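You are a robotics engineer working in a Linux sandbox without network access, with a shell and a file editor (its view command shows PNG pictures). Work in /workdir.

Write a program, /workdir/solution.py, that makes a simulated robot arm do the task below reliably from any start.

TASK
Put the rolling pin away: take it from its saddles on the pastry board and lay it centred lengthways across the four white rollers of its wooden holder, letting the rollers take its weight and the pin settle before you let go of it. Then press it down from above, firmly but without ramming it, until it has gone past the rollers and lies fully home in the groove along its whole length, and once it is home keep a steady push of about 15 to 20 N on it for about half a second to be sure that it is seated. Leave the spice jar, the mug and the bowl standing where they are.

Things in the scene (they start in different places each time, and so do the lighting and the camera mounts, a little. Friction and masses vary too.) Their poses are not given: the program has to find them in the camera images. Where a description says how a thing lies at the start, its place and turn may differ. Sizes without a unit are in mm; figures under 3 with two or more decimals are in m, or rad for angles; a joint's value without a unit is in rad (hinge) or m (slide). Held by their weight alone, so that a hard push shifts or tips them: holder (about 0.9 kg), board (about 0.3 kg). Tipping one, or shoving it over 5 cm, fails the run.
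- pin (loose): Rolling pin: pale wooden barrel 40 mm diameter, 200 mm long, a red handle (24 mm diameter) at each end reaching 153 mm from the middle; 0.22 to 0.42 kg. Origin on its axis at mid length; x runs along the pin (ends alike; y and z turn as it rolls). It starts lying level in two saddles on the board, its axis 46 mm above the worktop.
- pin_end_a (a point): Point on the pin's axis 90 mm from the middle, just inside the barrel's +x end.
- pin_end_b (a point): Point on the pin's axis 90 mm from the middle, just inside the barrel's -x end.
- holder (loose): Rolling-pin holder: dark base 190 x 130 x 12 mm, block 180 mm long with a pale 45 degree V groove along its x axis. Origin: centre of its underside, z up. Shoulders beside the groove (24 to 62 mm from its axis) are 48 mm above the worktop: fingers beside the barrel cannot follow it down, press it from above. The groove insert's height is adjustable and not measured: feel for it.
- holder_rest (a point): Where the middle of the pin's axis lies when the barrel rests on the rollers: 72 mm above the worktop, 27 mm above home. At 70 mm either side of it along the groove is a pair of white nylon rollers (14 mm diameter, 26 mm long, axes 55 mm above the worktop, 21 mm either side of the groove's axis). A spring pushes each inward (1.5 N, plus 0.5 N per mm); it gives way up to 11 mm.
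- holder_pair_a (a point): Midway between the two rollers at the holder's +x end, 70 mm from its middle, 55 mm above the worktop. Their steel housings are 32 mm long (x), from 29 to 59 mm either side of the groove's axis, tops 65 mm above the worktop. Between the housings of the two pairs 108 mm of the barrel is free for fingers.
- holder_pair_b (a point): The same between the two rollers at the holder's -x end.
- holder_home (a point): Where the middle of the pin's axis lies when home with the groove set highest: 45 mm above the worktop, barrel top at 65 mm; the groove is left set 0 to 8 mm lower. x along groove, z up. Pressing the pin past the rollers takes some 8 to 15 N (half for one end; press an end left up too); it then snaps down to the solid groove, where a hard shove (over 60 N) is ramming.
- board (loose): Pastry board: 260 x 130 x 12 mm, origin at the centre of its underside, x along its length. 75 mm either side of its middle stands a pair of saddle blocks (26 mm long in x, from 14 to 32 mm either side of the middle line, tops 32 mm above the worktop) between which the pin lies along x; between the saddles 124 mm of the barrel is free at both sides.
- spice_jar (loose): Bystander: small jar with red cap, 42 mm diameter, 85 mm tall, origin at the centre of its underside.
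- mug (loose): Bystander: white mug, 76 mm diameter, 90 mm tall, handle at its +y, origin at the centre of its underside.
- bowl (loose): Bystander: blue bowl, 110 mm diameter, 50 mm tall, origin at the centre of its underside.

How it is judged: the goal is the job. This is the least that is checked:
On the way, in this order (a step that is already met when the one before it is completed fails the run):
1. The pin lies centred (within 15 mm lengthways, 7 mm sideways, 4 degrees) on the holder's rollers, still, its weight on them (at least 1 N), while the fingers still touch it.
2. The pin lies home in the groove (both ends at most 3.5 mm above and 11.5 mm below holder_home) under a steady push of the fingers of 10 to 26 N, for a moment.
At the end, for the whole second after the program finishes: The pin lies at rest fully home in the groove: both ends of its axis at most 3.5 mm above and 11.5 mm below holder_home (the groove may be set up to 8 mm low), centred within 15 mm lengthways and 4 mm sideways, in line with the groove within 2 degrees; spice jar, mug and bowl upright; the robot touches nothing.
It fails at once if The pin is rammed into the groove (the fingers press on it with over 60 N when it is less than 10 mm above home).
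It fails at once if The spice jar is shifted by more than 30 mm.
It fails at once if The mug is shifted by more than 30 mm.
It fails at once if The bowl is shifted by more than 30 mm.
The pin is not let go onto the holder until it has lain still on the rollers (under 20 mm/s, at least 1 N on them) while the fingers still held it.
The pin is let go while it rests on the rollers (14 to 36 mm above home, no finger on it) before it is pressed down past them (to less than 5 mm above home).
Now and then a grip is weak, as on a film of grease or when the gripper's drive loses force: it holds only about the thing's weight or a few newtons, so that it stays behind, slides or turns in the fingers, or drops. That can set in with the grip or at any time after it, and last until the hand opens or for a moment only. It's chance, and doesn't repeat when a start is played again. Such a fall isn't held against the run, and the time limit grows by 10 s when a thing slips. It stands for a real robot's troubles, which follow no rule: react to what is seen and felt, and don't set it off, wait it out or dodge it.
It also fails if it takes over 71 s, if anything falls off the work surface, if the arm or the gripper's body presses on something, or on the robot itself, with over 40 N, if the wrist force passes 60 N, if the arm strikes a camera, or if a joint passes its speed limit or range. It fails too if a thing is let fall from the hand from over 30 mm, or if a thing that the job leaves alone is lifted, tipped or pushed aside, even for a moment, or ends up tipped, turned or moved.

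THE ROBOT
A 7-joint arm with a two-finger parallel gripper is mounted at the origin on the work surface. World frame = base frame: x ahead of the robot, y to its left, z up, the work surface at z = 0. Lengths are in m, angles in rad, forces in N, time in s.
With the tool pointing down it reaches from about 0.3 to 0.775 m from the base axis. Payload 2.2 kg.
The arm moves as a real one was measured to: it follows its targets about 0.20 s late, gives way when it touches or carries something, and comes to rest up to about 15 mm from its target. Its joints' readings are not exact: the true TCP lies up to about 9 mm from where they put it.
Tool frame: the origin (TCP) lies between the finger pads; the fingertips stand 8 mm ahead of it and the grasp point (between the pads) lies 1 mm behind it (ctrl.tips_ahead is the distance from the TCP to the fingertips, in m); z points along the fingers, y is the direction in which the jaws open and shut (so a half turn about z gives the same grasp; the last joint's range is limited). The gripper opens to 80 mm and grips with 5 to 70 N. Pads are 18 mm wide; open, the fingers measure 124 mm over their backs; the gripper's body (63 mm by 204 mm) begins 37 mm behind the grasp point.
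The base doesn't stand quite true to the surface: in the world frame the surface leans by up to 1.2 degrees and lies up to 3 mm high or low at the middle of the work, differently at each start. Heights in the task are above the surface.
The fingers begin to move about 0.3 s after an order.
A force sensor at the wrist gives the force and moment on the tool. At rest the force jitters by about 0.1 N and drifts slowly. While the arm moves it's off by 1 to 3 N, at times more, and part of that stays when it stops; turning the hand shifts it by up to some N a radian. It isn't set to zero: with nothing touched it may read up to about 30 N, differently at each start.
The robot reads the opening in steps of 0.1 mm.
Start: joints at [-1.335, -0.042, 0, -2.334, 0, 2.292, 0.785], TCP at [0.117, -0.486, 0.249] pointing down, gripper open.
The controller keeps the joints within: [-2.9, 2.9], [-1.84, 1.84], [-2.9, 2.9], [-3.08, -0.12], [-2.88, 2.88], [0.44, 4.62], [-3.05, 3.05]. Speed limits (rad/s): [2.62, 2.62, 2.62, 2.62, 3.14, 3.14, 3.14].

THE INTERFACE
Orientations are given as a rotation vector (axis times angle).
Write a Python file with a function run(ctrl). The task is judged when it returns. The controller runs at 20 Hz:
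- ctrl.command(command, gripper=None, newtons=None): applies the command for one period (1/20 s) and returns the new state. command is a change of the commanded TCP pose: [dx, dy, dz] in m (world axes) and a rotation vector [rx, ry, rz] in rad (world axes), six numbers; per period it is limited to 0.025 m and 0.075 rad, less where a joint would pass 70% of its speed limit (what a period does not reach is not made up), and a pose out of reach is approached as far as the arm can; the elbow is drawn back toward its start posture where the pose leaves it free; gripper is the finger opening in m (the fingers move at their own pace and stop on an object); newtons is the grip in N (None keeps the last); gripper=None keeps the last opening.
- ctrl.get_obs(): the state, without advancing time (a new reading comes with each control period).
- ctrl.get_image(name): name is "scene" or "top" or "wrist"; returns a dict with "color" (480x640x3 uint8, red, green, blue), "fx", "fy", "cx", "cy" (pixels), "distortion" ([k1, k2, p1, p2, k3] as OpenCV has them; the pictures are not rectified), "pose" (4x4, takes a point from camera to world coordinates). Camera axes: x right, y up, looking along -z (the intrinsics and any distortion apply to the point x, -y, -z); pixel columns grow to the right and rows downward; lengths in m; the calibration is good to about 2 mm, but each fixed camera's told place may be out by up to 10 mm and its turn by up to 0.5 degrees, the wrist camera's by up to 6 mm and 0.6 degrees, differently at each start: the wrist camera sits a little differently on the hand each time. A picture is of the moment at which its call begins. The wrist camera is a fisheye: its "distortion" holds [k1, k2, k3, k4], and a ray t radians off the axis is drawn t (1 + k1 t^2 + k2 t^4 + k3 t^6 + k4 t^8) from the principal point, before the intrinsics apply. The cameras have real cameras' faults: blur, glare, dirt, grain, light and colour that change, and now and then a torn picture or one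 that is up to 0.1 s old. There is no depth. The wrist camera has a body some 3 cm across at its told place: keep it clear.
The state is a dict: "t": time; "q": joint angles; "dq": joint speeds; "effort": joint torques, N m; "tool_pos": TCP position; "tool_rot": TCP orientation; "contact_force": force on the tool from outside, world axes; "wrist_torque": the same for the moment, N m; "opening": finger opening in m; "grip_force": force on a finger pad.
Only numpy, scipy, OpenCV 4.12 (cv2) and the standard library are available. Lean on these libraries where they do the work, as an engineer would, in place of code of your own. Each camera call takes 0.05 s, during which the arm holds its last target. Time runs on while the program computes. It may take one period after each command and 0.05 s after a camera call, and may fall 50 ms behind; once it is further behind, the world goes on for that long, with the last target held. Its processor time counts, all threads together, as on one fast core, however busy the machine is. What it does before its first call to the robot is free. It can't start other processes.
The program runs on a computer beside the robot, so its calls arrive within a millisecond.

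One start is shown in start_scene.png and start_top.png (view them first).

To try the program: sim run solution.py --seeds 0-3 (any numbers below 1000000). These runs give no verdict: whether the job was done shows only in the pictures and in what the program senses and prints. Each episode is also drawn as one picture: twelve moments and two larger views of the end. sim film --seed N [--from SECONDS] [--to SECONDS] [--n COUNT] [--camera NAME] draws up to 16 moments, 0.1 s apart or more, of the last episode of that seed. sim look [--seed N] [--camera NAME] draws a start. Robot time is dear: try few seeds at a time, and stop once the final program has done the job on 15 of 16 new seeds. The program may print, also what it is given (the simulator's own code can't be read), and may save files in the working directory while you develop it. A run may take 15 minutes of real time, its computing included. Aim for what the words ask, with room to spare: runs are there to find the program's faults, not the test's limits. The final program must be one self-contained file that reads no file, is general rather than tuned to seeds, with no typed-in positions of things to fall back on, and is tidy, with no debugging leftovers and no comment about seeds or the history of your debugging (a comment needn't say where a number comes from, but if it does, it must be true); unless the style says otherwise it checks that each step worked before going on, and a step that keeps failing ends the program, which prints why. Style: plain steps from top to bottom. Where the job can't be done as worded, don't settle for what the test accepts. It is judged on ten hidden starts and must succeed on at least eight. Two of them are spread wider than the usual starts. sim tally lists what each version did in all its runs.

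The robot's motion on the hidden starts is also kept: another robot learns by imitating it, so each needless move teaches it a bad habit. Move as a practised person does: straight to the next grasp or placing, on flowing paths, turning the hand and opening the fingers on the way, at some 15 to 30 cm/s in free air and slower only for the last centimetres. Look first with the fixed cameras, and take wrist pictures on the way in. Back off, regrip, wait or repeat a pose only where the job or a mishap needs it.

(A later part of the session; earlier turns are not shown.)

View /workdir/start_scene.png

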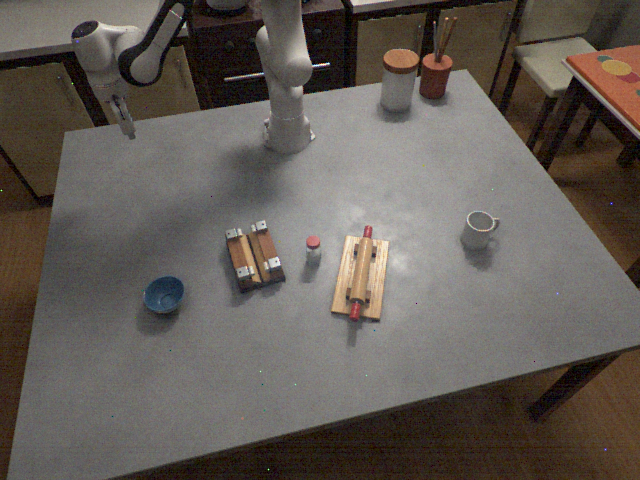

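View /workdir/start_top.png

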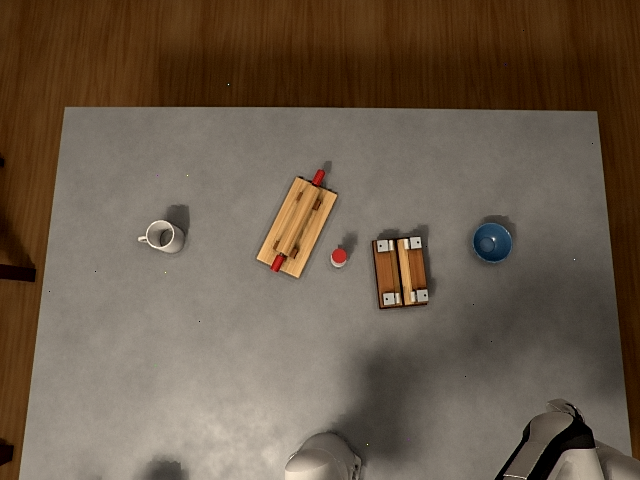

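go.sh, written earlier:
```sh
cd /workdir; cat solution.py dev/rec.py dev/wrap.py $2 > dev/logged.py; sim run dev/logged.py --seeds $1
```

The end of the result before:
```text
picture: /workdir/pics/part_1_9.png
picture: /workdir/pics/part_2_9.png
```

```bash
cd /workdir; time sim look --seed 1000 --camera top; seq 1001 1099 | xargs -P3 -I{} sim look --seed {} --camera top > data/looks.txt; tail -3 data/looks.txt
```

```text
picture: /workdir/pics/look_1.png
picture: /workdir/pics/look_98.png
picture: /workdir/pics/look_99.png
picture: /workdir/pics/look_100.png

real	0m2.451s
user	0m0.041s
sys	0m0.002s
```

```bash
cd /workdir; cat > dev/lay.py <<'E'
import sys,pickle,glob; sys.path.insert(0,'dev'); sys.path.insert(0,'.')
from draw import *; import solution as S
np.set_printoptions(suppress=True,linewidth=200)
base=pickle.load(open(glob.glob('data/cap_1_*')[0],'rb'))['top'][0]
rows=[]
for i in range(1,101):
    im=dict(base); im['color']=cv2.imread('pics/look_%d.png'%i)[:,:,::-1].copy()
    pic=S.Picture(im); pin=S.find_pin(pic,.046); h=None if pin is None else S.find_holder(pic,pin)
    if h is None: print(i,'FAIL',pin is None); continue
    B=S.find_bystanders(pic,pin,h); r=[i,*six(pin)[[0,1,5]],*six(h)[[0,1,5]]]
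    for fr in (h,pin):
      for c,rad,top in B[:3]:
        l=abs((c-fr[:2,3])@fr[:2,:2])*1e3; r.append(np.hypot(max(l[0]-149,0),max(l[1]-8,0))-4-rad*1e3)
    sc=S.Scene(pin,S.raised(pin,-.046),h,B)
    try: g=six(S.choose_grasp(sc,.068)@S.HAND_DOWN)[[0,3]]
    except S.Failed: g=[999,999]
    rows.append(r+list(g)+[*B[0][0]*1e3,*B[1][0]*1e3,*B[2][0]*1e3])
R=np.array(rows).round(); print(R.min(0),R.max(0),sep='\n'); print(R[(R[:,7:13].min(1)<35)|(R[:,13]!=0)|(abs(R[:,14])>12)]); print((R[:,14]!=0).mean())
print(np.sort(R[:,7:10].min(1))[:15])
E
python3 dev/lay.py
```

```text
4 FAIL True
70 FAIL False
[   1.  451. -341.  -46.  447. -337.  -19.    6.   78.   62.   42.   45.   48.    0.  -12.  387. -138.  390. -492.  420.  345.]
[ 100.  642.  312.   38.  647.  331.   18.  308.  694.  671.  338.  674.  686.    0.   12.  801.   57.  618. -285.  639.  522.]
[[   8.  541. -246.    0.  518.   87.  -11.    6.  405.  224.  234.   95.  563.    0.   -0.  648.   21.  591. -408.  516.  369.]
 [  40.  533.   93.   21.  564. -113.    5.    7.  278.  421.  251.  451.  201.    0.   -0.  723. -138.  507. -465.  513.  357.]]
0.23469387755102042
[ 6.  7. 39. 41. 62. 68. 75. 78. 79. 80. 80. 80. 81. 82. 82.]
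```

```bash
cd /workdir; python3 -c "
import cv2,numpy as np
cv2.imwrite('data/o.png',np.vstack([np.hstack([cv2.imread('pics/look_%d.png'%i) for i in r]) for r in ((4,70),(8,40))]))"
```

View /workdir/data/o.png

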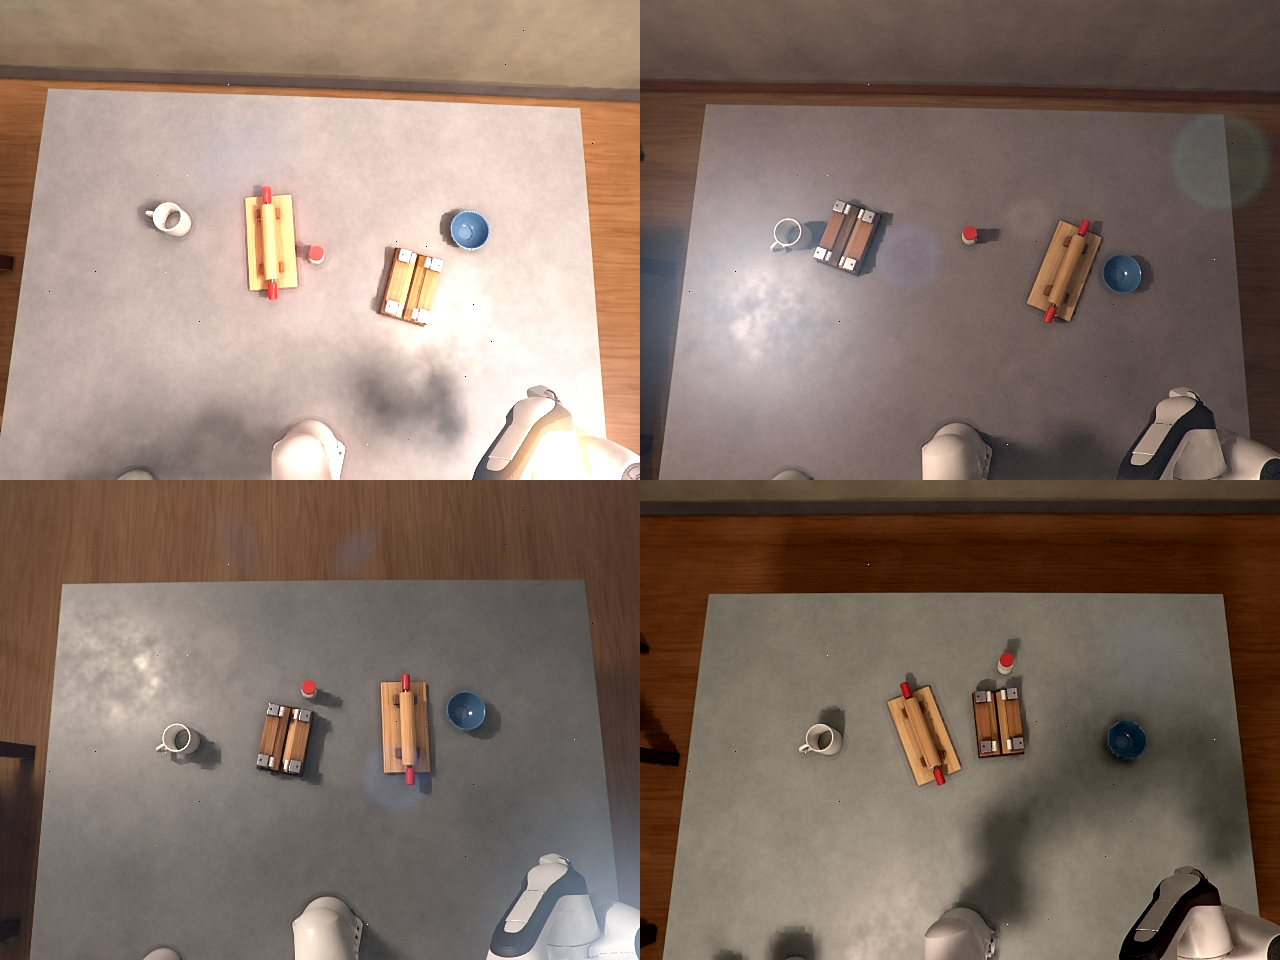

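```bash
cd /workdir; cat > dev/desc.py <<'E'
import sys,pickle,glob; sys.path.insert(0,'dev'); sys.path.insert(0,'.')
from draw import *; import solution as S
for f in sys.argv[1:]:
    d=pickle.load(open(f,'rb')); L=[l[3] for l in d['log']]
    held=[i for i,o in enumerate(L) if o['grip_force']>40]; e=held[-1]; T=lambda o:S.pose(o['tool_pos'],o['tool_rot']); E=T(L[e]); s=''
    for dz in (45,30,20,10):
        i=max(i for i in held if L[i]['tool_pos'][2]>E[2,3]+dz/1e3)
        s+=' | +%d: '%dz+str(np.round(1e3*(S.apply(S.relative(E,T(L[i])),[[.15,0,0],[-.15,0,0]])-[[.15,0,0],[-.15,0,0]])[:,:2].ravel()[[0,1,3]]).astype(int))
    print(f[9:],s)
E
python3 dev/desc.py data/run_510_724.pkl data/run_332_992.pkl data/run_21_830.pkl data/run_222_226.pkl data/run_767_589.pkl
python3 - <<'E'
import sys,pickle,glob; sys.path.insert(0,'dev'); sys.path.insert(0,'.')
from draw import *; import solution as S, itertools
base=pickle.load(open(glob.glob('data/cap_1_*')[0],'rb'))['top'][0]
for i in range(1,101):
    im=dict(base); im['color']=cv2.imread('pics/look_%d.png'%i)[:,:,::-1].copy()
    plan=S.Plan(S.Picture(im),.046); r=[]
    for a,b in itertools.combinations(plan.red_patches(),2):
        mis=abs(np.linalg.norm(a-b)*.003/.262-1); bt=np.linspace(a,b,30)[6:-6].round().astype(int)
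        if mis<.15: r.append((round(mis,2),round(float(np.percentile(plan.wood[tuple(bt.T)],20)),2)))
    if len(r)!=1 or r[0][1]<.25: print(i,len(plan.red_patches()),[(float(a),b) for a,b in r])
E
```

```text
510_724.pkl  | +45: [-14   5   7] | +30: [-10   7   7] | +20: [-9  8  8] | +10: [-5  7  5]
332_992.pkl  | +45: [-10  -2  -4] | +30: [-7 -1 -2] | +20: [-6  0 -2] | +10: [-2  1  0]
21_830.pkl  | +45: [-13   4  -7] | +30: [-9  4 -5] | +20: [-6  3 -5] | +10: [-2  1 -3]
222_226.pkl  | +45: [-10  13  15] | +30: [-6 12 13] | +20: [-3 11 12] | +10: [-2  5  5]
767_589.pkl  | +45: [-9 -1 -3] | +30: [-5 -3 -4] | +20: [-3 -3 -4] | +10: [0 2 2]
1 3 [(0.03, 0.36), (0.08, 0.02)]
2 4 [(0.0, -0.01), (0.01, 0.44)]
3 5 [(0.14, -0.01), (0.05, 0.65)]
4 3 [(0.03, 0.08)]
7 3 [(0.05, -0.0), (0.0, 0.35), (0.0, -0.0)]
8 3 [(0.02, 0.52), (0.02, 0.01)]
11 3 [(0.02, 0.43), (0.14, -0.02), (0.04, -0.01)]
15 3 [(0.01, 0.59), (0.01, -0.01)]
17 3 [(0.13, 0.0), (0.02, 0.47)]
18 3 [(0.01, 0.75), (0.13, 0.01)]
20 4 [(0.02, 0.01), (0.0, 0.7), (0.13, 0.01)]
22 3 [(0.0, 0.61), (0.03, -0.01)]
23 4 [(0.02, -0.02), (0.0, 0.54), (0.07, -0.02)]
24 6 [(0.06, 0.01), (0.01, 0.52), (0.0, -0.01), (0.06, 0.01)]
25 5 [(0.02, 0.63), (0.13, -0.01)]
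26 4 [(0.02, 0.63), (0.06, -0.02)]
27 3 [(0.08, -0.04), (0.02, 0.52)]
28 4 [(0.02, 0.61), (0.06, -0.03)]
29 3 [(0.0, 0.47), (0.13, -0.02)]
31 4 [(0.01, 0.53), (0.0, -0.01)]
32 3 [(0.05, -0.02), (0.01, 0.59)]
33 4 [(0.01, 0.61), (0.08, 0.09)]
34 3 [(0.09, -0.02), (0.02, 0.57)]
35 5 [(0.13, -0.01), (0.0, 0.52), (0.02, -0.02)]
36 3 [(0.13, 0.03), (0.0, 0.63)]
40 3 [(0.02, 0.64), (0.12, -0.01)]
42 3 [(0.03, 0.62), (0.03, -0.02)]
44 3 [(0.04, -0.01), (0.02, 0.32), (0.08, -0.01)]
45 4 [(0.01, 0.49), (0.0, -0.02)]
46 3 [(0.08, 0.0), (0.01, 0.57)]
48 3 [(0.03, -0.0), (0.0, 0.58), (0.06, -0.01)]
49 5 [(0.11, -0.01), (0.01, -0.01), (0.1, 0.02), (0.01, 0.62)]
50 4 [(0.06, 0.01), (0.01, 0.66), (0.01, 0.01)]
51 3 [(0.02, 0.01), (0.0, 0.58)]
52 3 [(0.07, -0.01), (0.01, 0.75), (0.07, -0.01)]
55 6 [(0.02, 0.59), (0.02, 0.02), (0.08, 0.02), (0.1, 0.02)]
60 3 [(0.01, 0.54), (0.08, -0.01)]
62 6 [(0.01, 0.73), (0.02, 0.05), (0.03, 0.05), (0.05, 0.0)]
63 3 [(0.09, 0.03), (0.01, 0.61), (0.13, -0.0)]
65 3 [(0.04, -0.02), (0.01, 0.75)]
68 3 [(0.01, -0.01), (0.01, 0.7), (0.13, -0.02)]
69 3 [(0.03, 0.01), (0.0, 0.48)]
72 4 [(0.03, -0.01), (0.01, 0.62), (0.08, -0.01)]
73 4 [(0.11, 0.0), (0.0, 0.47)]
74 4 [(0.0, -0.01), (0.01, 0.6), (0.01, -0.02)]
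76 3 [(0.01, 0.56), (0.07, -0.03)]
77 3 [(0.11, -0.0), (0.0, 0.62), (0.15, 0.01)]
78 4 [(0.0, -0.16), (0.03, 0.88)]
80 5 [(0.01, -0.01), (0.02, 0.74), (0.06, 0.0), (0.14, 0.02)]
83 6 [(0.01, 0.7), (0.01, -0.01), (0.02, -0.01)]
89 3 [(0.12, -0.0), (0.01, 0.47)]
90 3 [(0.04, -0.01), (0.01, 0.48), (0.08, -0.01)]
94 3 [(0.0, 0.62), (0.05, -0.0)]
95 3 [(0.1, -0.02), (0.0, 0.49)]
98 5 [(0.08, -0.01), (0.03, 0.71), (0.03, -0.01)]
```

```bash
cd /workdir; PYTHONPATH=dev python3 - <<'E'
from ed import edit
edit(
"        gain = TRIM_GAIN / (1 + velocity @ velocity / 0.13 ** 2)      # fast moves say little about the resting error",
"        gain = TRIM_GAIN / (1 + velocity[:2] @ velocity[:2] / 0.1 ** 2)     # crossings say little about the descent",
"        found = rise.max(1) > 0.12\n","        found = rise.max(1) > np.clip(0.3 * np.median(rise.max(1)), 0.05, 0.12)\n",
"best, most_wood = None, 0.12","best, most_wood = None, 0.035",
"end_speed=0.0, gentle=False, trimmed","end_speed=0.0, closing=None, trimmed",
'''        if gentle:
            speed = np.minimum(speed, 0.02 + 2.2 * (self.length - self.run))''','''        if closing:
            speed = np.minimum(speed, 0.02 + closing * (self.length - self.run))''',
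'''    Iterating drives the arm''','''    With closing (1/s), the speed falls in proportion to the distance left.
    Iterating drives the arm''',
"height, 0.09), goal, gentle=True)","height, 0.09), goal, closing=CLOSING_RATE)",
'''    move = Move(arm, arch(arm.reference, goal(), height, 55 * MM), goal(), end_speed=0.02, gentle=True)''',
'''    closing = CLOSING_RATE
    if scene.room_around(place()) < 25 * MM:        # be well lined up before passing the bystander's top
        height, closing = height + 15 * MM, 0.4 * CLOSING_RATE
    move = Move(arm, arch(arm.reference, goal(), height, 55 * MM), goal(), end_speed=0.02, closing=closing)''',
"TURN_RATE = 0.9\n","TURN_RATE = 0.9\nCLOSING_RATE = 2.0\n",
'''    def rest(self):
        return raised(self.holder, REST_HEIGHT)
''','''    def rest(self):
        return pose(self.dodge + REST_HEIGHT * UP) @ self.holder

    def room_around(self, pin):
        """Gap, seen from above, between a pin lying there and the nearest bystander."""
        gaps = []
        for centre, radius, _ in self.bystanders[:3]:
            offset = abs((centre - pin[:2, 3]) @ pin[:2, :2])
            gaps += [np.linalg.norm(np.maximum(offset - corner, 0)) - radius
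                     for corner in ((153 * MM, 12 * MM), (100 * MM, PIN_RADIUS))]
        return min(gaps)

    def plan_dodge(self):
        """If a bystander stands where a handle would lie, aim a little along the groove away from it."""
        def worth(shift):
            return min(self.room_around(self.holder @ pose((shift, 0, 0))), 10 * MM) - 0.3 * abs(shift)

        shift = max(np.linspace(-MAX_DODGE, MAX_DODGE, 11), key=worth)
        self.dodge = shift * self.holder[:3, 0]
        if abs(shift) > MM:
            print(f"A bystander is close to the holder's end: laying the pin {abs(shift) / MM:.0f} mm off centre.")
''',
"        self.board_sightings, self.holder_sightings = [], []\n\n    def rest","        self.board_sightings, self.holder_sightings = [], []\n        self.plan_dodge()\n\n    def rest",
"PRESS_GAP = 8 * MM","PRESS_GAP = 8 * MM\nMAX_DODGE = 10 * MM",
("        holder = None if pin is None else find_holder","    raise Failed(\"the fixed cameras"),'''        if pin is None:
            continue
        board, share = fit_outline(picture, raised(pin, -SADDLE_HEIGHT), BOARD, [(pin, PIN)],
                                   (10, 3, 0, 0, 0, 1), (6, 3))
        holder = find_holder(picture, pin)
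        if share > 0.5 and holder is not None:
            return Scene(pin, board, holder, find_bystanders(picture, pin, holder))
''',
'''    if (abs(on_holder[:3, 3]) > np.array([10, 5, 10]) * MM).any() or abs(heading_of(on_holder)) > np.radians(3):
''','''    misses = np.r_[on_holder[:3, 3] / MM, relative(scene.holder, scene.pin)[0, 3] / MM, np.degrees(heading_of(on_holder))]
    if (abs(misses) > (8, 5, 10, 13, 3)).any():
''',
'''np.round(on_holder[:3, 3] / MM), "mm.")''','''misses[:3].round(), "mm.")''',
"def centred_on_rollers(arm, scene, grip):\n","def centred_on_rollers(arm, scene, grip):\n    \"\"\"See whether the pin, still in the fingers, lies where it was meant to.\"\"\"\n",
"def survey(arm):\n","def survey(arm):\n    \"\"\"First fix of everything, from the first fixed-camera picture that shows it well.\"\"\"\n",
'''def raised(frame, rise):
    return pose(rise * UP) @ frame


''',"",
'''def apply(frame, points):''','''def raised(frame, rise):
    return pose(rise * UP) @ frame


def apply(frame, points):''',
'''    """Centre, radius and height of the jar, the bowl and the mug."""''','''    """Centre, radius and height of the jar, the bowl, the mug, and the circle the mug's handle lies in."""''',
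"(mug, 68 * MM, 75 * MM)]      # the last allows for the mug's handle","(mug, 68 * MM, 75 * MM)]",
)
E
python3 dev/lay.py | tail -8 | cut -c1-150
python3 - <<'E'
s=open('/workdir/dev/wrap.py').read()
s=s.replace("    try: _run(c)\n    finally:\n","""    pre=[ctrl.get_image('scene')] if 0 else None
    _sv=survey; keep=[]
    def sv(arm): keep.append(_sv(arm)); keep.append(list(keep[0].bystanders)); keep.append(ctrl.get_image('scene')); return keep[0]
    globals()['survey']=sv
    try: _run(c)
    finally:
        c.notes.append((0,'zz',keep[2],[ctrl.get_image(n) for n in('scene','top')],keep[1],None,0))
""")
open('/workdir/dev/wrap.py','w').write(s)
E
cat > dev/by.py <<'E'
# before/after shift of the bystanders, by matching patches of the scene camera
import sys,pickle; sys.path.insert(0,'.')
import solution as S, numpy as np, cv2
rows=[]
for f in sys.argv[1:]:
    d=pickle.load(open('data/%s.pkl'%f,'rb')); _,_,a,(b,_),B,_,_=[n for n in d['notes'] if n[1]=='zz'][0]
    pa,pb=S.Picture(a),S.Picture(b); r=[]; tiles=[]
    for c,rad,top in B[:3]:
        u,v=pa.project(np.array([[*c,top*.75]]))[0].round().astype(int); k=int(rad*330)+4
        A=pa.rgb[v-k:v+k,u-k:u+k]; W=pb.rgb[v-k-8:v+k+8,u-k-8:u+k+8]
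        up=lambda x:cv2.resize(x,None,fx=4,fy=4,interpolation=cv2.INTER_CUBIC)
        _,s,_,l=cv2.minMaxLoc(cv2.matchTemplate(up(W),up(A),cv2.TM_CCOEFF_NORMED)); r.append('%.1fmm(%.2f)'%(np.hypot(l[0]-32,l[1]-32)/4*2.8,s))
    print(f,'jar,bowl,mug',*r)
E
sed -i "s/^for i,k,g,r,s,fr,dt in sorted(d\['notes'\]/for i,k,g,r,s,fr,dt in sorted([n for n in d['notes'] if n[1]!='zz']/" dev/notes.py
cat > dev/batch.sh <<'E'
cd /workdir; sh dev/go.sh $1 > data/out.txt; grep -v -e printed -e ' run$' -e drawn -e 'set_down True' -e 'carry \[' data/out.txt | sed 's/(forces smoothed.*limit)//; s/np.float64//'; R=$(grep -o 'run_.*' data/out.txt); python3 dev/by.py $R; python3 dev/desc.py $(for r in $R; do echo data/$r.pkl; done)
E
sh dev/batch.sh 9; sh dev/batch.sh 1006-1008
```

```text
[   1.  451. -341.  -46.  439. -337.  -19.    6.   63.   62.   42.   45.   48.    0.  -12.  387. -138.  390. -492.  420.  345.]
[ 100.  642.  312.   38.  647.  331.   18.  308.  694.  671.  338.  674.  686.    0.   12.  801.   57.  618. -285.  639.  522.]
[[   8.  541. -246.    0.  518.   87.  -11.    6.  405.  224.  234.   95.  563.    0.   -0.  648.   21.  591. -408.  516.  369.]
 [  40.  533.   93.   21.  564. -113.    5.    7.  278.  421.  251.  451.  201.    0.   -0.  723. -138.  507. -465.  513.  357.]]
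0.24
[ 6.  7. 39. 41. 62. 63. 68. 75. 78. 79. 80. 80. 80. 81. 82.]
seed 9: ran (21.22 s, 0.12 s of it while the program computed)
  peaks : {'wrist_N': 22.56, 'joint_speed': 0.22}
    A bystander is close to the holder's end: laying the pin 10 mm off centre.
    0.20 choose_grasp [ 0.  0.  0. -0.  0.  0.]
    4.40 grip_pin [-1.7  0.  -1.7 -0.   0.4 -0. ]
    The pin is off centre on the rollers by [ 3. -0. 17.] mm.
    10.15 centred_on_rollers (False, [3.4, -0.4, 16.7], (-0.5))
    13.25 centred_on_rollers (True, [-2.0, 0.4, 0.0], (-0.2))
    18.70 press 0.0326
    19.82 lift_off [-8.2  1.2 30.2  0.  -1.5 -0.1]
    The pin is home.
    landing mm/s [31. 32. 33. 18.] Fmax 21.4 rollers 6.9 hold [17.  18.5] side 6.1
    run_510_724
run_510_724 jar,bowl,mug 1.0mm(0.84) 0.0mm(0.97) 4.7mm(0.91)
510_724.pkl  | +45: [2 2 4] | +30: [-2  0  3] | +20: [-2  1  2] | +10: [-1  1  2]
seed 1006: ran (15.17 s, 0.12 s of it while the program computed)
  peaks : {'wrist_N': 19.04, 'joint_speed': 0.23}
    0.21 choose_grasp [ 0.  0.  0. -0.  0.  0.]
    3.96 grip_pin [-1.9  0.  -1.2 -0.  -0.   0. ]
    7.81 centred_on_rollers (True, [2.6, -0.8, 0.0], (0.3))
    12.61 press 0.0271
    13.78 lift_off [-1.  -0.9 44.7 -0.   0.2  0.2]
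    The pin is home.
    landing mm/s [ 5.  9. 14. 19.] Fmax 18.0 rollers 6.7 hold [16.2 17.7] side 5.8
    run_14_255
seed 1007: ran (17.37 s, 0.12 s of it while the program computed)
  peaks : {'wrist_N': 22.04, 'joint_speed': 0.23}
    0.21 choose_grasp [ 0.  0.  0. -0.  0.  0.]
    4.11 grip_pin [-1.5  0.  -1.6 -0.   0.3  0. ]
    9.41 centred_on_rollers (True, [1.8, 0.4, 0.0], (0.2))
    14.86 press 0.0347
    15.97 lift_off [ 3.4  0.1 34.5  0.  -1.5  0.1]
    The pin is home.
    landing mm/s [30. 32. 32. 22.] Fmax 20.4 rollers 5.3 hold [16.6 18.1] side 5.4
    run_807_410
seed 1008: ran (16.57 s, 0.53 s of it while the program computed)
  peaks : {'wrist_N': 19.92, 'joint_speed': 0.35}
    0.36 choose_grasp [ 0.  0.  0. -0.  0.  0.]
    4.46 grip_pin [-0.8  0.  -1.5 -0.   0.6  0. ]
    9.27 centred_on_rollers (True, [3.6, 0.2, 0.0], (0.1))
    14.07 press 0.0318
    15.18 lift_off [ 8.8  0.2 35.   0.  -3.1 -0.1]
    The pin is home.
    landing mm/s [20. 19. 19. 14.] Fmax 17.9 rollers 5.5 hold [15.8 17.9] side 6.9
    run_806_377
run_14_255 jar,bowl,mug 1.6mm(0.56) 0.7mm(0.95) 0.0mm(0.99)
run_807_410 jar,bowl,mug 0.0mm(0.91) 0.0mm(0.99) 0.0mm(0.99)
run_806_377 jar,bowl,mug 0.0mm(1.00) 0.0mm(1.00) 2.9mm(0.74)
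14_255.pkl  | +45: [-7  0  2] | +30: [-7  3  4] | +20: [-8  5  5] | +10: [-6  4  2]
807_410.pkl  | +45: [-4  5  5] | +30: [-5  5  3] | +20: [-4  4  1] | +10: [-2  2  0]
806_377.pkl  | +45: [-11   4   7] | +30: [-11   2   6] | +20: [-8  0  2] | +10: [-5 -1  1]
```

```bash
cd /workdir; python3 dev/notes.py data/run_806_377.pkl | cut -c1-125; python3 dev/w.py 806_377 0 8 14 -8 -2 -1; python3 dev/pl2.py 806_377 807_410
```

View /workdir/data/w.png

View /workdir/data/p.png

```text
board 0 t0.00 z250 [ 515.4 -274.1    0.     0.     0.    18.2] 0.44 [-113.2 -436.9  249.5    0.     0.   -94.7] 8ms
board 1 t0.05 z250 [ 515.2 -274.2    0.     0.     0.    18.2] 0.44 [-113.2 -436.7  249.5    0.     0.   -94.7] 8ms
board 2 t0.16 z250 [ 500.3 -268.     0.     0.     0.    18.2] 0.90 [-122.7 -423.7  249.5    0.     0.   -94.7] 8ms
board 4 t1.56 z227 [ 506.5 -285.6    1.3   -0.1   -0.2   18.6] 0.92 [  47.9 -228.4  223.    -0.7    0.9  -72.7] 9ms
board 5 t1.76 z226 [ 504.9 -285.7    2.4   -0.1   -0.3   18.6] 0.99 [  77.2 -188.7  221.6   -0.3    0.9  -63.3] 9ms
board 6 t1.96 z223 [ 506.1 -284.7    2.5   -0.2   -0.3   18.9] 1.00 [  95.2 -145.8  219.5   -0.1    0.5  -53.2] 9ms
board 7 t2.16 z220 [ 507.2 -284.1    2.9   -0.2   -0.2   18.8] 0.99 [  96.1 -103.1  218.    -0.2   -0.1  -42.6] 11ms
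board 8 t2.36 z216 [ 508.5 -283.6    3.6   -0.2   -0.1   18.8] 0.99 [ 88.3 -66.  213.5  -0.3  -0.4 -31.8] 9ms
board 9 t2.56 z211 [ 509.1 -282.7    3.6   -0.1   -0.1   18.7] 0.99 [ 70.4 -33.3 208.2  -0.2  -0.3 -20.9] 7ms
board 10 t2.76 z198 [ 513.3 -278.    -1.3    0.    -0.2   20.4] 0.84 [ 48.3 -10.9 199.4   0.1   0.  -12. ] 14ms
board 11 t2.96 z165 [ 509.4 -281.     3.    -0.1   -0.1   18.2] 0.99 [ 17.2   4.8 161.8  -0.1  -0.   -1.6] 9ms
board 12 t3.16 z123 [ 511.1 -280.4   -4.9   -0.    -0.3   18.2] 0.77 [  9.2   6.9 127.6  -0.5   0.1   1.6] 15ms
board 13 t3.36 z93 [ 508.7 -279.6    1.8   -0.1   -0.3   18.1] 1.00 [ 6.7  1.2 90.8 -0.8  0.2  2.1] 8ms
holder 0 t0.00 z250 [469.5 325.    0.    0.    0.  -17.2] 0.95  20ms
holder 1 t0.05 z250 [469.5 325.1   0.    0.    0.  -17.3] 0.96  20ms
holder 2 t0.16 z250 [451.  332.2   0.    0.    0.  -17.8] 0.67  20ms
holder 21 t6.46 z151 [465.6 327.3   3.5  -0.    0.1 -17.2] 0.70  24ms
holder 22 t6.67 z152 [465.9 326.1   2.8   0.1  -0.5 -16.2] 0.77  20ms
holder 23 t6.91 z152 [465.9 325.9   4.1   0.1  -0.1 -16.5] 0.74  24ms
holder 24 t7.11 z155 [466.6 323.6   5.9  -0.   -0.5 -17. ] 0.68  20ms
holder 25 t7.31 z162 [465.9 327.9   2.8  -0.1  -0.1 -16.1] 0.76  23ms
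holder 26 t7.51 z164 [461.4 327.    4.6   0.   -0.  -16.3] 0.51  24ms
holder 27 t7.72 z156 [466.3 324.8   6.2  -0.   -0.1 -17.5] 0.77  20ms
holder 28 t7.92 z143 [466.1 324.9   6.2  -0.   -0.1 -17.8] 0.75  20ms
holder 29 t8.12 z121 [466.3 325.9   3.1  -0.   -0.2 -17.9] 0.64  22ms
holder 30 t8.32 z102 [465.8 325.2   7.2  -0.1  -0.3 -17.8] 0.72  22ms
holder 31 t9.22 z81 [465.3 325.5   7.4  -0.1  -0.3 -17.7] 0.71  24ms
holder 32 t15.07 z164 [468.9 326.9   7.8   0.1  -0.2 -18.3] 0.55  24ms
pads 3 t0.31 z250 [ 119.6 -486.6  253.1 -179.9   -0.   -76.4] 0.71 [   0.9   -2.4   -3.5 -179.9   -0.    -0.1] 10ms
pin 4 t1.56 z227 [ 502.7 -284.8   47.3    0.     0.    18.4] 0.93 [  44.4 -225.3  177.    -0.6    0.7  -72.6] 16ms
pin 5 t1.76 z226 [ 502.8 -284.5   47.8    0.     0.    18.6] 0.85 [  74.6 -187.7  176.2   -0.2    0.6  -63.3] 16ms
pin 6 t1.96 z223 [ 504.3 -283.4   48.4    0.     0.    18.5] 0.81 [  92.8 -145.7  173.7    0.     0.2  -52.9] 16ms
pin 7 t2.16 z220 [ 504.7 -282.7   48.4    0.     0.    18.8] 0.89 [  93.3 -103.6  172.5   -0.    -0.3  -42.6] 16ms
pin 8 t2.36 z216 [ 503.2 -282.6   48.5    0.     0.    18.8] 0.84 [ 83.3 -66.  168.6  -0.1  -0.5 -31.8] 16ms
pin 9 t2.56 z211 [ 505.2 -281.7   48.9    0.     0.    18.6] 0.84 [ 66.8 -34.3 162.8  -0.   -0.4 -20.9] 16ms
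pin 10 t2.76 z198 [ 509.9 -280.8   48.9    0.     0.    19.2] 0.61 [ 44.7  -8.6 149.2   0.1  -0.2 -10.8] 16ms
pin 11 t2.96 z165 [ 506.  -280.9   49.     0.     0.    18.5] 0.84 [ 14.1   3.8 115.8   0.1  -0.1  -1.8] 16ms
pin 12 t3.16 z123 [ 504.5 -278.4   49.     0.     0.    17. ] 0.85 [ 3.8  2.4 73.8 -0.5 -0.1  2.8] 19ms
pin 13 t3.36 z93 [ 506.1 -278.8   47.8    0.     0.    17.9] 0.73 [ 4.6 -1.1 44.9 -0.7 -0.1  2.3] 16ms
pin 14 t5.06 z85 [ 514.5 -286.5   86.1   -0.6   -0.2   17. ] 0.80 [ 1.2  0.2 -0.6  0.  -0.1  0.2] 15ms
pin 15 t5.26 z129 [ 516.6 -279.8  131.3   -0.9    0.4   17.2] 0.83 [-0.3 -0.  -2.1 -0.  -0.8  0.3] 15ms
pin 16 t5.46 z147 [ 513.5 -247.3  149.1   -0.4   -0.7   17.7] 0.79 [-0.7 -0.1 -1.8  0.   0.2  0.3] 16ms
pin 17 t5.66 z147 [ 507.1 -190.2  148.4    0.6    1.1   16. ] 0.84 [-0.4 -0.  -1.7  0.  -0.5  0.3] 14ms
pin 18 t5.86 z146 [ 501.9 -130.1  149.2    0.7    1.6   12.7] 0.84 [-0.3  0.3 -2.7  0.  -0.4  0.2] 15ms
pin 19 t6.06 z148 [495.1 -73.2 150.8   0.5   2.2   8.2] 0.85 [-0.6  0.3 -2.9 -0.  -0.9  0.2] 14ms
pin 20 t6.26 z150 [489.9 -17.3 148.8   0.2  -2.1   3.9] 0.49 [ 1.   0.5  0.8 -0.   3.4 -0.4] 18ms
pin 21 t6.46 z151 [482.8  39.  152.9  -0.   -0.1  -1.8] 0.39 [ 0.3  0.2 -1.9  0.   1.4  0.1] 17ms
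pin 21 t6.46 z151 [480.9  38.5 153.2   0.  -11.   -1.9] 0.29 [-1.6  0.7 -2.2  0.1 12.3  0.3] 16ms
pin 21 t6.46 z151 [480.3  39.2 153.2  -0.1  13.4  -1.8] 0.34 [ -2.2   0.1  -2.2  -0.  -12.1   0.1] 16ms
pin 21 t6.46 z151 [481.7  38.9 152.6   0.  -23.6  -1.9] 0.42 [-0.8  0.3 -1.6  0.1 24.9  0.2] 16ms
pin 21 t6.46 z151 [480.6  39.5 153.4  -0.   23.8  -1.7] 0.26 [ -1.9  -0.2  -2.4   0.  -22.5  -0. ] 16ms
pin 21 t6.46 z151 [482.7  39.2 152.7  -0.    0.8  -1.8] 0.36 [ 0.2  0.1 -1.7  0.   0.4  0.2] 16ms
pin 22 t6.67 z152 [478.9  91.9 147.8  -0.1   4.1  -6.3] 0.59 [ 4.3  1.9  4.  -0.  -2.9  0.3] 19ms
pin 22 t6.67 z152 [471.7  94.  153.6  -0.  -14.3  -6.3] 0.55 [-3.2  0.6 -1.6  0.1 15.5  0.3] 16ms
pin 22 t6.67 z152 [479.1  92.4 151.7  -0.1   8.7  -6.3] 0.56 [ 4.4  1.4  0.1 -0.  -7.5  0.2] 24ms
pin 22 t6.67 z152 [474.   94.1 151.4  -0.  -24.   -6.2] 0.35 [-0.9  0.2  0.5  0.1 25.2  0.2] 16ms
pin 22 t6.67 z152 [470.9  94.9 155.7  -0.   23.1  -6. ] 0.38 [ -4.1  -0.2  -3.8   0.1 -21.9  -0.1] 20ms
pin 22 t6.67 z152 [478.8  92.  148.1  -0.1   4.2  -6.4] 0.61 [ 4.2  1.9  3.7 -0.  -3.   0.3] 20ms
pin 23 t6.91 z152 [469.5 114.4 155.2  -0.1   1.1  -9.2] 0.93 [-1.2  0.2 -3.   0.   0.1  0.4] 10ms
pin 24 t7.11 z155 [467.2 135.3 157.3   0.    0.3 -11.8] 0.84 [-1.2  0.3 -2.8  0.   0.6  0.3] 15ms
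pin 25 t7.31 z162 [463.  208.4 164.5   1.    2.1 -14.4] 0.33 [-2.  -0.2 -2.8  0.  -2.2 -0.1] 18ms
pin 26 t7.51 z164 [455.9 275.2 166.8   1.3   1.3 -16.1] 0.33 [-1.4 -0.2 -2.7  0.  -1.3 -0.2] 15ms
pin 26 t7.51 z164 [455.5 275.3 164.8   1.2 -10.9 -16.2] 0.36 [-1.7 -0.2 -0.6 -0.1 10.9 -0.3] 16ms
pin 26 t7.51 z164 [457.9 274.6 164.8   1.3  11.6 -16.1] 0.36 [  0.7  -0.2  -0.6  -0.  -11.6   0. ] 16ms
pin 26 t7.51 z164 [456.3 274.6 164.4   1.4 -25.8 -16.9] 0.40 [-0.8  0.3 -0.3  0.  25.8  0. ] 16ms
pin 26 t7.51 z164 [457.8 274.7 166.6   1.4  23.1 -15.7] 0.41 [  0.6  -0.3  -2.4   0.  -23.2  -0.1] 16ms
pin 26 t7.51 z164 [456.9 274.7 165.8   1.3   0.7 -16.2] 0.35 [-0.2  0.  -1.7  0.  -0.7 -0.1] 16ms
pin 27 t7.72 z156 [454.1 312.3 156.8   1.3  -0.6 -17.1] 0.88 [-0.6  0.6 -0.7  0.   1.   0.1] 14ms
pin 28 t7.92 z143 [457.  318.  147.    0.6  -0.6 -17.8] 0.75 [-0.7  1.  -4.   0.   1.4  0.5] 14ms
pin 29 t8.12 z121 [459.3 324.2 122.9  -0.3   1.  -17.6] 0.81 [-0.6  0.3 -1.6  0.   0.3  0.2] 15ms
pin 30 t8.32 z102 [462.6 325.9 103.1  -0.4   0.6 -17.6] 0.88 [-0.5  0.4 -0.7  0.   0.8  0.2] 14ms
pin 31 t9.22 z81 [469.7 323.7  81.7  -0.7   0.1 -17.9] 0.85 [-0.3  0.5 -0.5  0.  -0.1  0.1] 14ms
pin 32 t15.07 z164 [477.3 324.3  42.8   0.   -3.1 -18.5] 0.96 [ 14.3  -6.2 121.5   0.    2.7   0.7] 15ms
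pin 32 t15.07 z164 [474.5 323.4  60.4   0.    6.3 -17.6] 0.71 [ 12.1  -4.5 104.    0.   -6.6  -0.3] 12ms
pin 32 t15.07 z164 [476.  323.4  46.9   0.   -2.4 -18.1] 0.96 [ 13.5  -4.9 117.4   0.    2.1   0.2] 16ms
```

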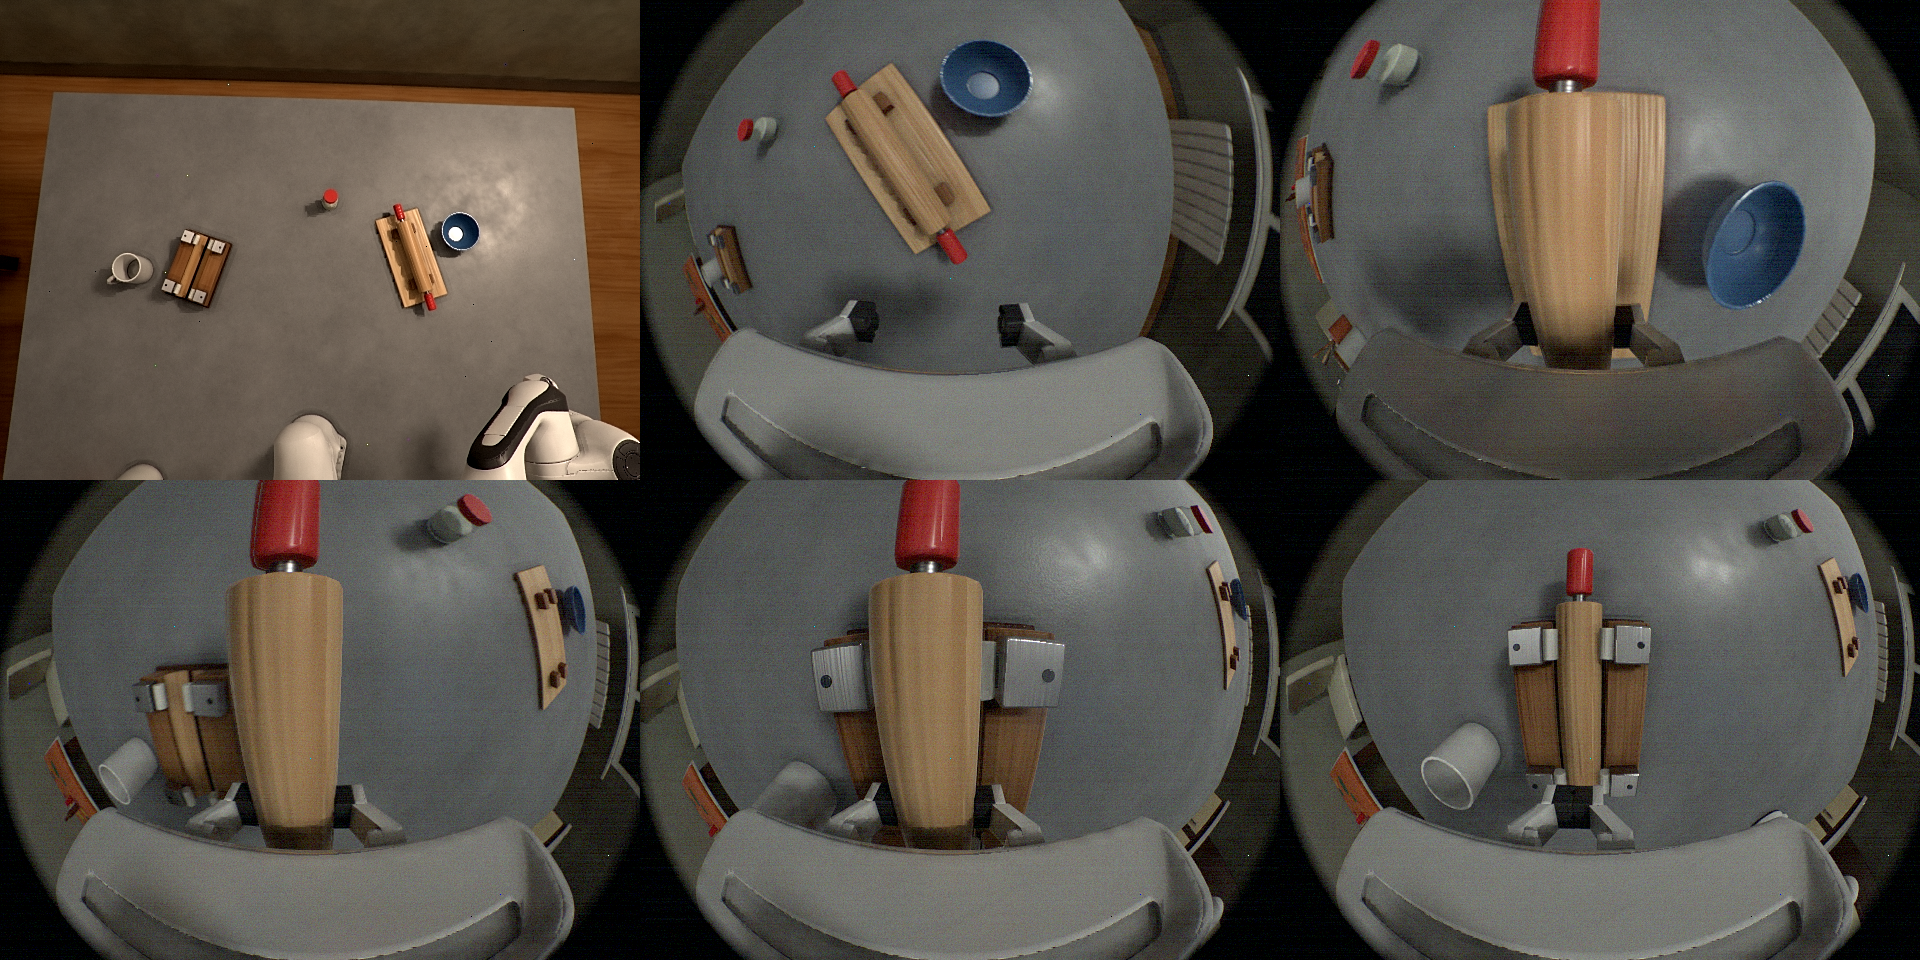

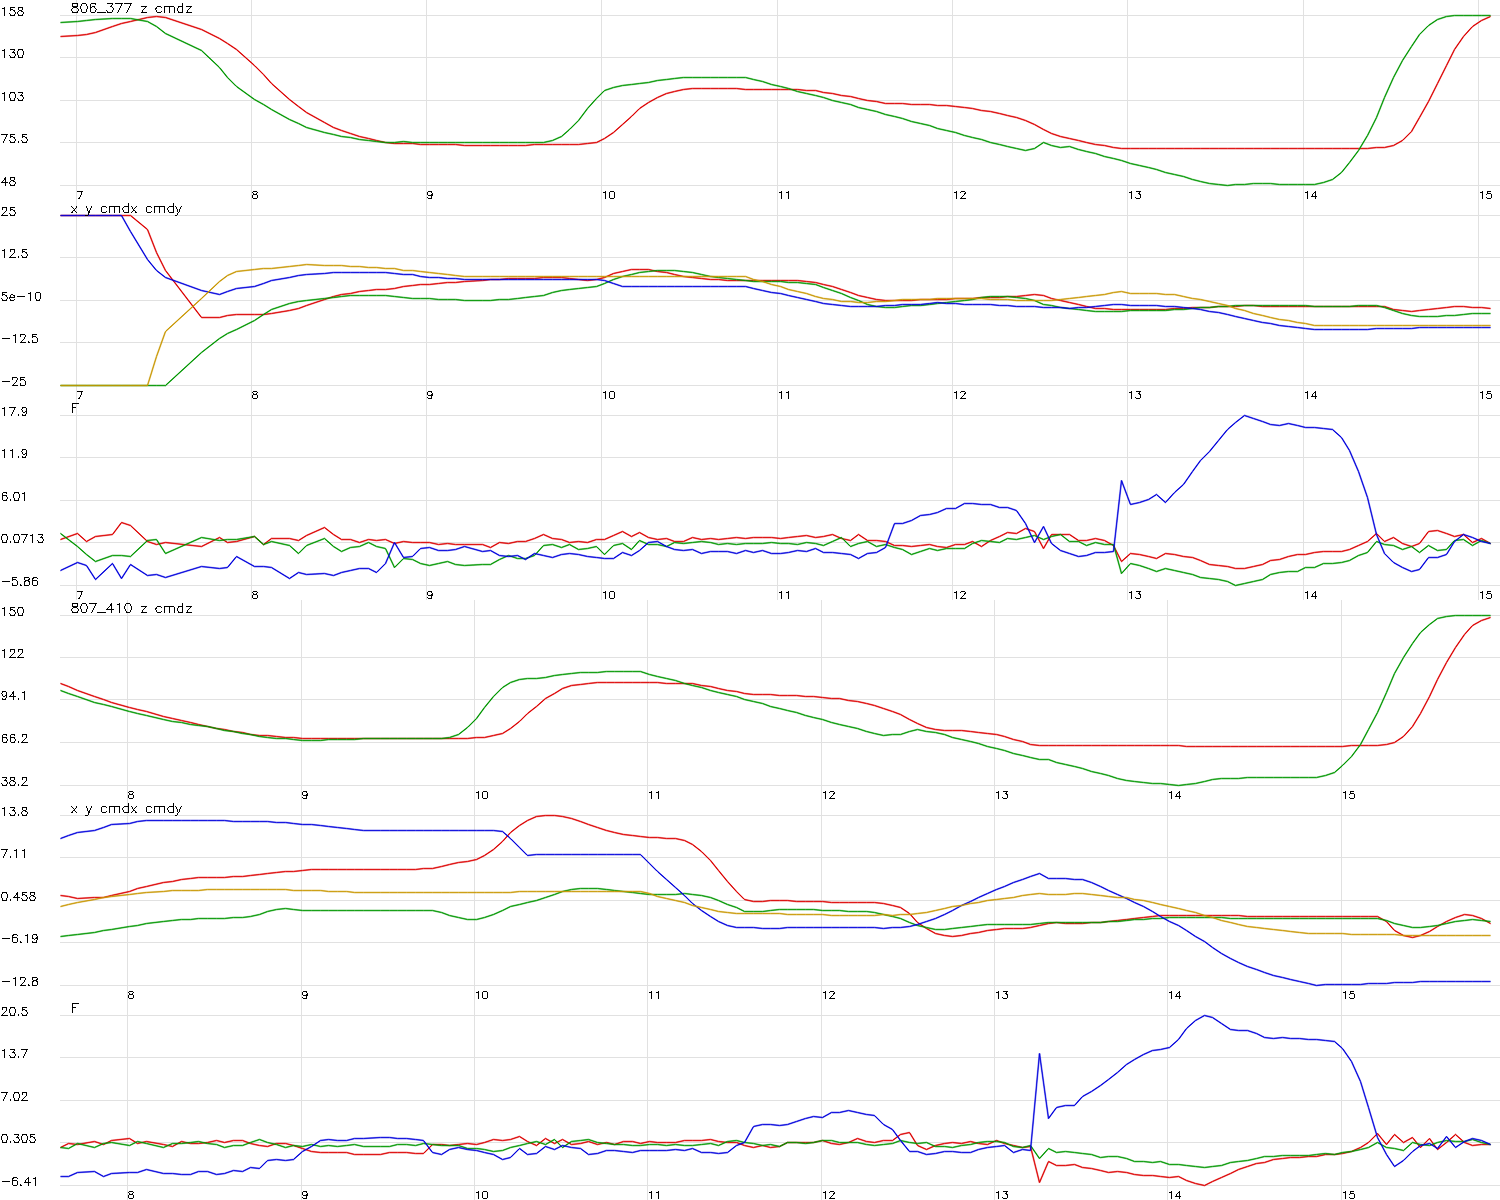

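```bash
cd /workdir; PYTHONPATH=dev python3 - <<'E'
from ed import edit
edit(
"(10, 3, 0, 0, 0, 1), (6, 3))","(12, 8, 0, 0, 0, 3), (8, 5, 3))",
"        if share > 0.5 and holder is not None:\n            return Scene","        if share > 0.4 and holder is not None:\n            return Scene",
("        self.in_sight = True","            change = difference(median_pose"),'''        self.misses = 0

    def watch(self, picture, scene):
        """One poor picture is let pass; after that the pin is sought at other slants in turn."""
        def seek(guess, least_share):
            pin, share = fit_outline(picture, picture.tool @ guess, PIN,
                                     [picture.hand, (scene.board, BOARD), (scene.holder, HOLDER)],
                                     (10, 1, 3, 0, 6, 0.5), (16, 6, 3))
            return relative(picture.tool, pin) if share > least_share else None

        seen = seek(self.held, 0.6)
        if seen is None and self.misses:
            slant = np.radians((0, 12, -12, 24, -24)[self.misses % 5])
            seen = seek(pose(rotvec=(0, slant, 0)) @ self.as_gripped, 0.65)
        self.misses = self.misses + 1 if seen is None else 0
        if seen is not None:
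            self.sightings.append(seen)
''',
"grip.tool_for(raised(place(), LAY_GAP))","grip.tool_for(place() @ pose((-LAY_CREEP, 0, LAY_GAP)))",
"PRESS_GAP = 8 * MM\n","PRESS_GAP = 8 * MM\nLAY_CREEP = 2 * MM              # the soft arm creeps outward as the pin's weight comes off it\n",
)
E
awk 'length>120' solution.py; python3 -m pyflakes solution.py 2>/dev/null; md5sum solution.py; sh dev/batch.sh 200-203
```

```text
        profile = np.einsum("nsc,nc->ns", picture.log_colour(pixels[:, None] + steps[:, None] * normal[:, None]), weights)
    misses = np.r_[on_holder[:3, 3] / MM, relative(scene.holder, scene.pin)[0, 3] / MM, np.degrees(heading_of(on_holder))]
24dee6f071f68def2678e9d53fe5418c  solution.py
seed 200: ran (17.53 s, 0.13 s of it while the program computed)
  peaks : {'wrist_N': 20.47, 'joint_speed': 0.31}
    0.22 choose_grasp [ 0.  0.  0. -0.  0.  0.]
    5.27 grip_pin [-2.8  0.  -1.5 -0.  -0.4  0. ]
    9.47 centred_on_rollers (True, [0.1, 0.9, 0.0], (0.1))
    15.02 press 0.0269
    16.13 lift_off [-4.7  0.3 40.4 -0.  -1.2 -0.1]
    The pin is home.
    landing mm/s [ 1. -1.  2.  8.] Fmax 18.0 rollers 4.3 hold [16.  17.1] side 4.8
    run_627_1928
seed 201: ran (17.03 s, 0.13 s of it while the program computed)
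  peaks : {'wrist_N': 22.41, 'joint_speed': 0.3}
    0.22 choose_grasp [ 0.  0.  0. -0.  0.  0.]
    5.12 grip_pin [-2.7  0.  -1.1 -0.  -0.2  0. ]
    9.42 centred_on_rollers (True, [-0.4, -0.1, 0.0], (-0.2))
    14.52 press 0.0314
    15.63 lift_off [-2.3  0.6 45.1 -0.   1.3 -0.1]
    The pin is home.
    landing mm/s [ 8. 13. 19. 24.] Fmax 20.0 rollers 6.1 hold [16.7 18.2] side 7.0
    run_134_222
seed 202: ran (18.03 s, 0.13 s of it while the program computed)
  peaks : {'wrist_N': 21.78, 'joint_speed': 0.24}
    0.22 choose_grasp [ 0.  0.  0. -0.  0.  0.]
    5.42 grip_pin [-2.3  0.  -1.8 -0.  -0.3  0. ]
    10.12 centred_on_rollers (True, [0.4, 1.9, 0.0], (0.1))
    15.52 press 0.0301
    16.63 lift_off [-2.   1.9 40.3  0.   0.3 -0.2]
    The pin is home.
    landing mm/s [10. 16. 22. 27.] Fmax 19.5 rollers 6.6 hold [16.6 17.8] side 5.2
    run_654_975
seed 203: ran (17.15 s, 0.2 s of it while the program computed)
  peaks : {'wrist_N': 23.26, 'joint_speed': 0.34}
    0.23 choose_grasp [ 0.  0.  0. -0.  0.  0.]
    5.28 grip_pin [-3.   0.  -1.7 -0.  -0.6  0. ]
    9.48 centred_on_rollers (True, [0.2, 1.9, -0.0], (0.2))
    14.63 press 0.0306
    15.75 lift_off [-1.2  0.3 37.  -0.  -0.5  0.2]
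    The pin is home.
    landing mm/s [51. 37. 25. 18.] Fmax 20.9 rollers 7.9 hold [16.5 18.6] side 7.8
    run_655_447
run_627_1928 jar,bowl,mug 0.0mm(0.81) 0.7mm(0.95) 0.0mm(1.00)
run_134_222 jar,bowl,mug 0.0mm(0.96) 0.0mm(1.00) 1.6mm(0.79)
run_654_975 jar,bowl,mug 0.0mm(0.98) 0.0mm(0.98) 0.0mm(0.98)
run_655_447 jar,bowl,mug 0.7mm(0.98) 0.7mm(0.96) 0.0mm(0.98)
627_1928.pkl  | +45: [-19   4  -2] | +30: [-13   4  -2] | +20: [-7  2 -2] | +10: [-2  1 -1]
134_222.pkl  | +45: [-11  -3  -6] | +30: [-11  -4  -6] | +20: [-10  -4  -6] | +10: [-2  0 -1]
654_975.pkl  | +45: [-13  -2  -3] | +30: [-6 -2 -1] | +20: [-3  0  0] | +10: [-2  2  2]
655_447.pkl  | +45: [-12   0  -2] | +30: [-12   0  -2] | +20: [-12   0  -2] | +10: [-7  0 -1]
```

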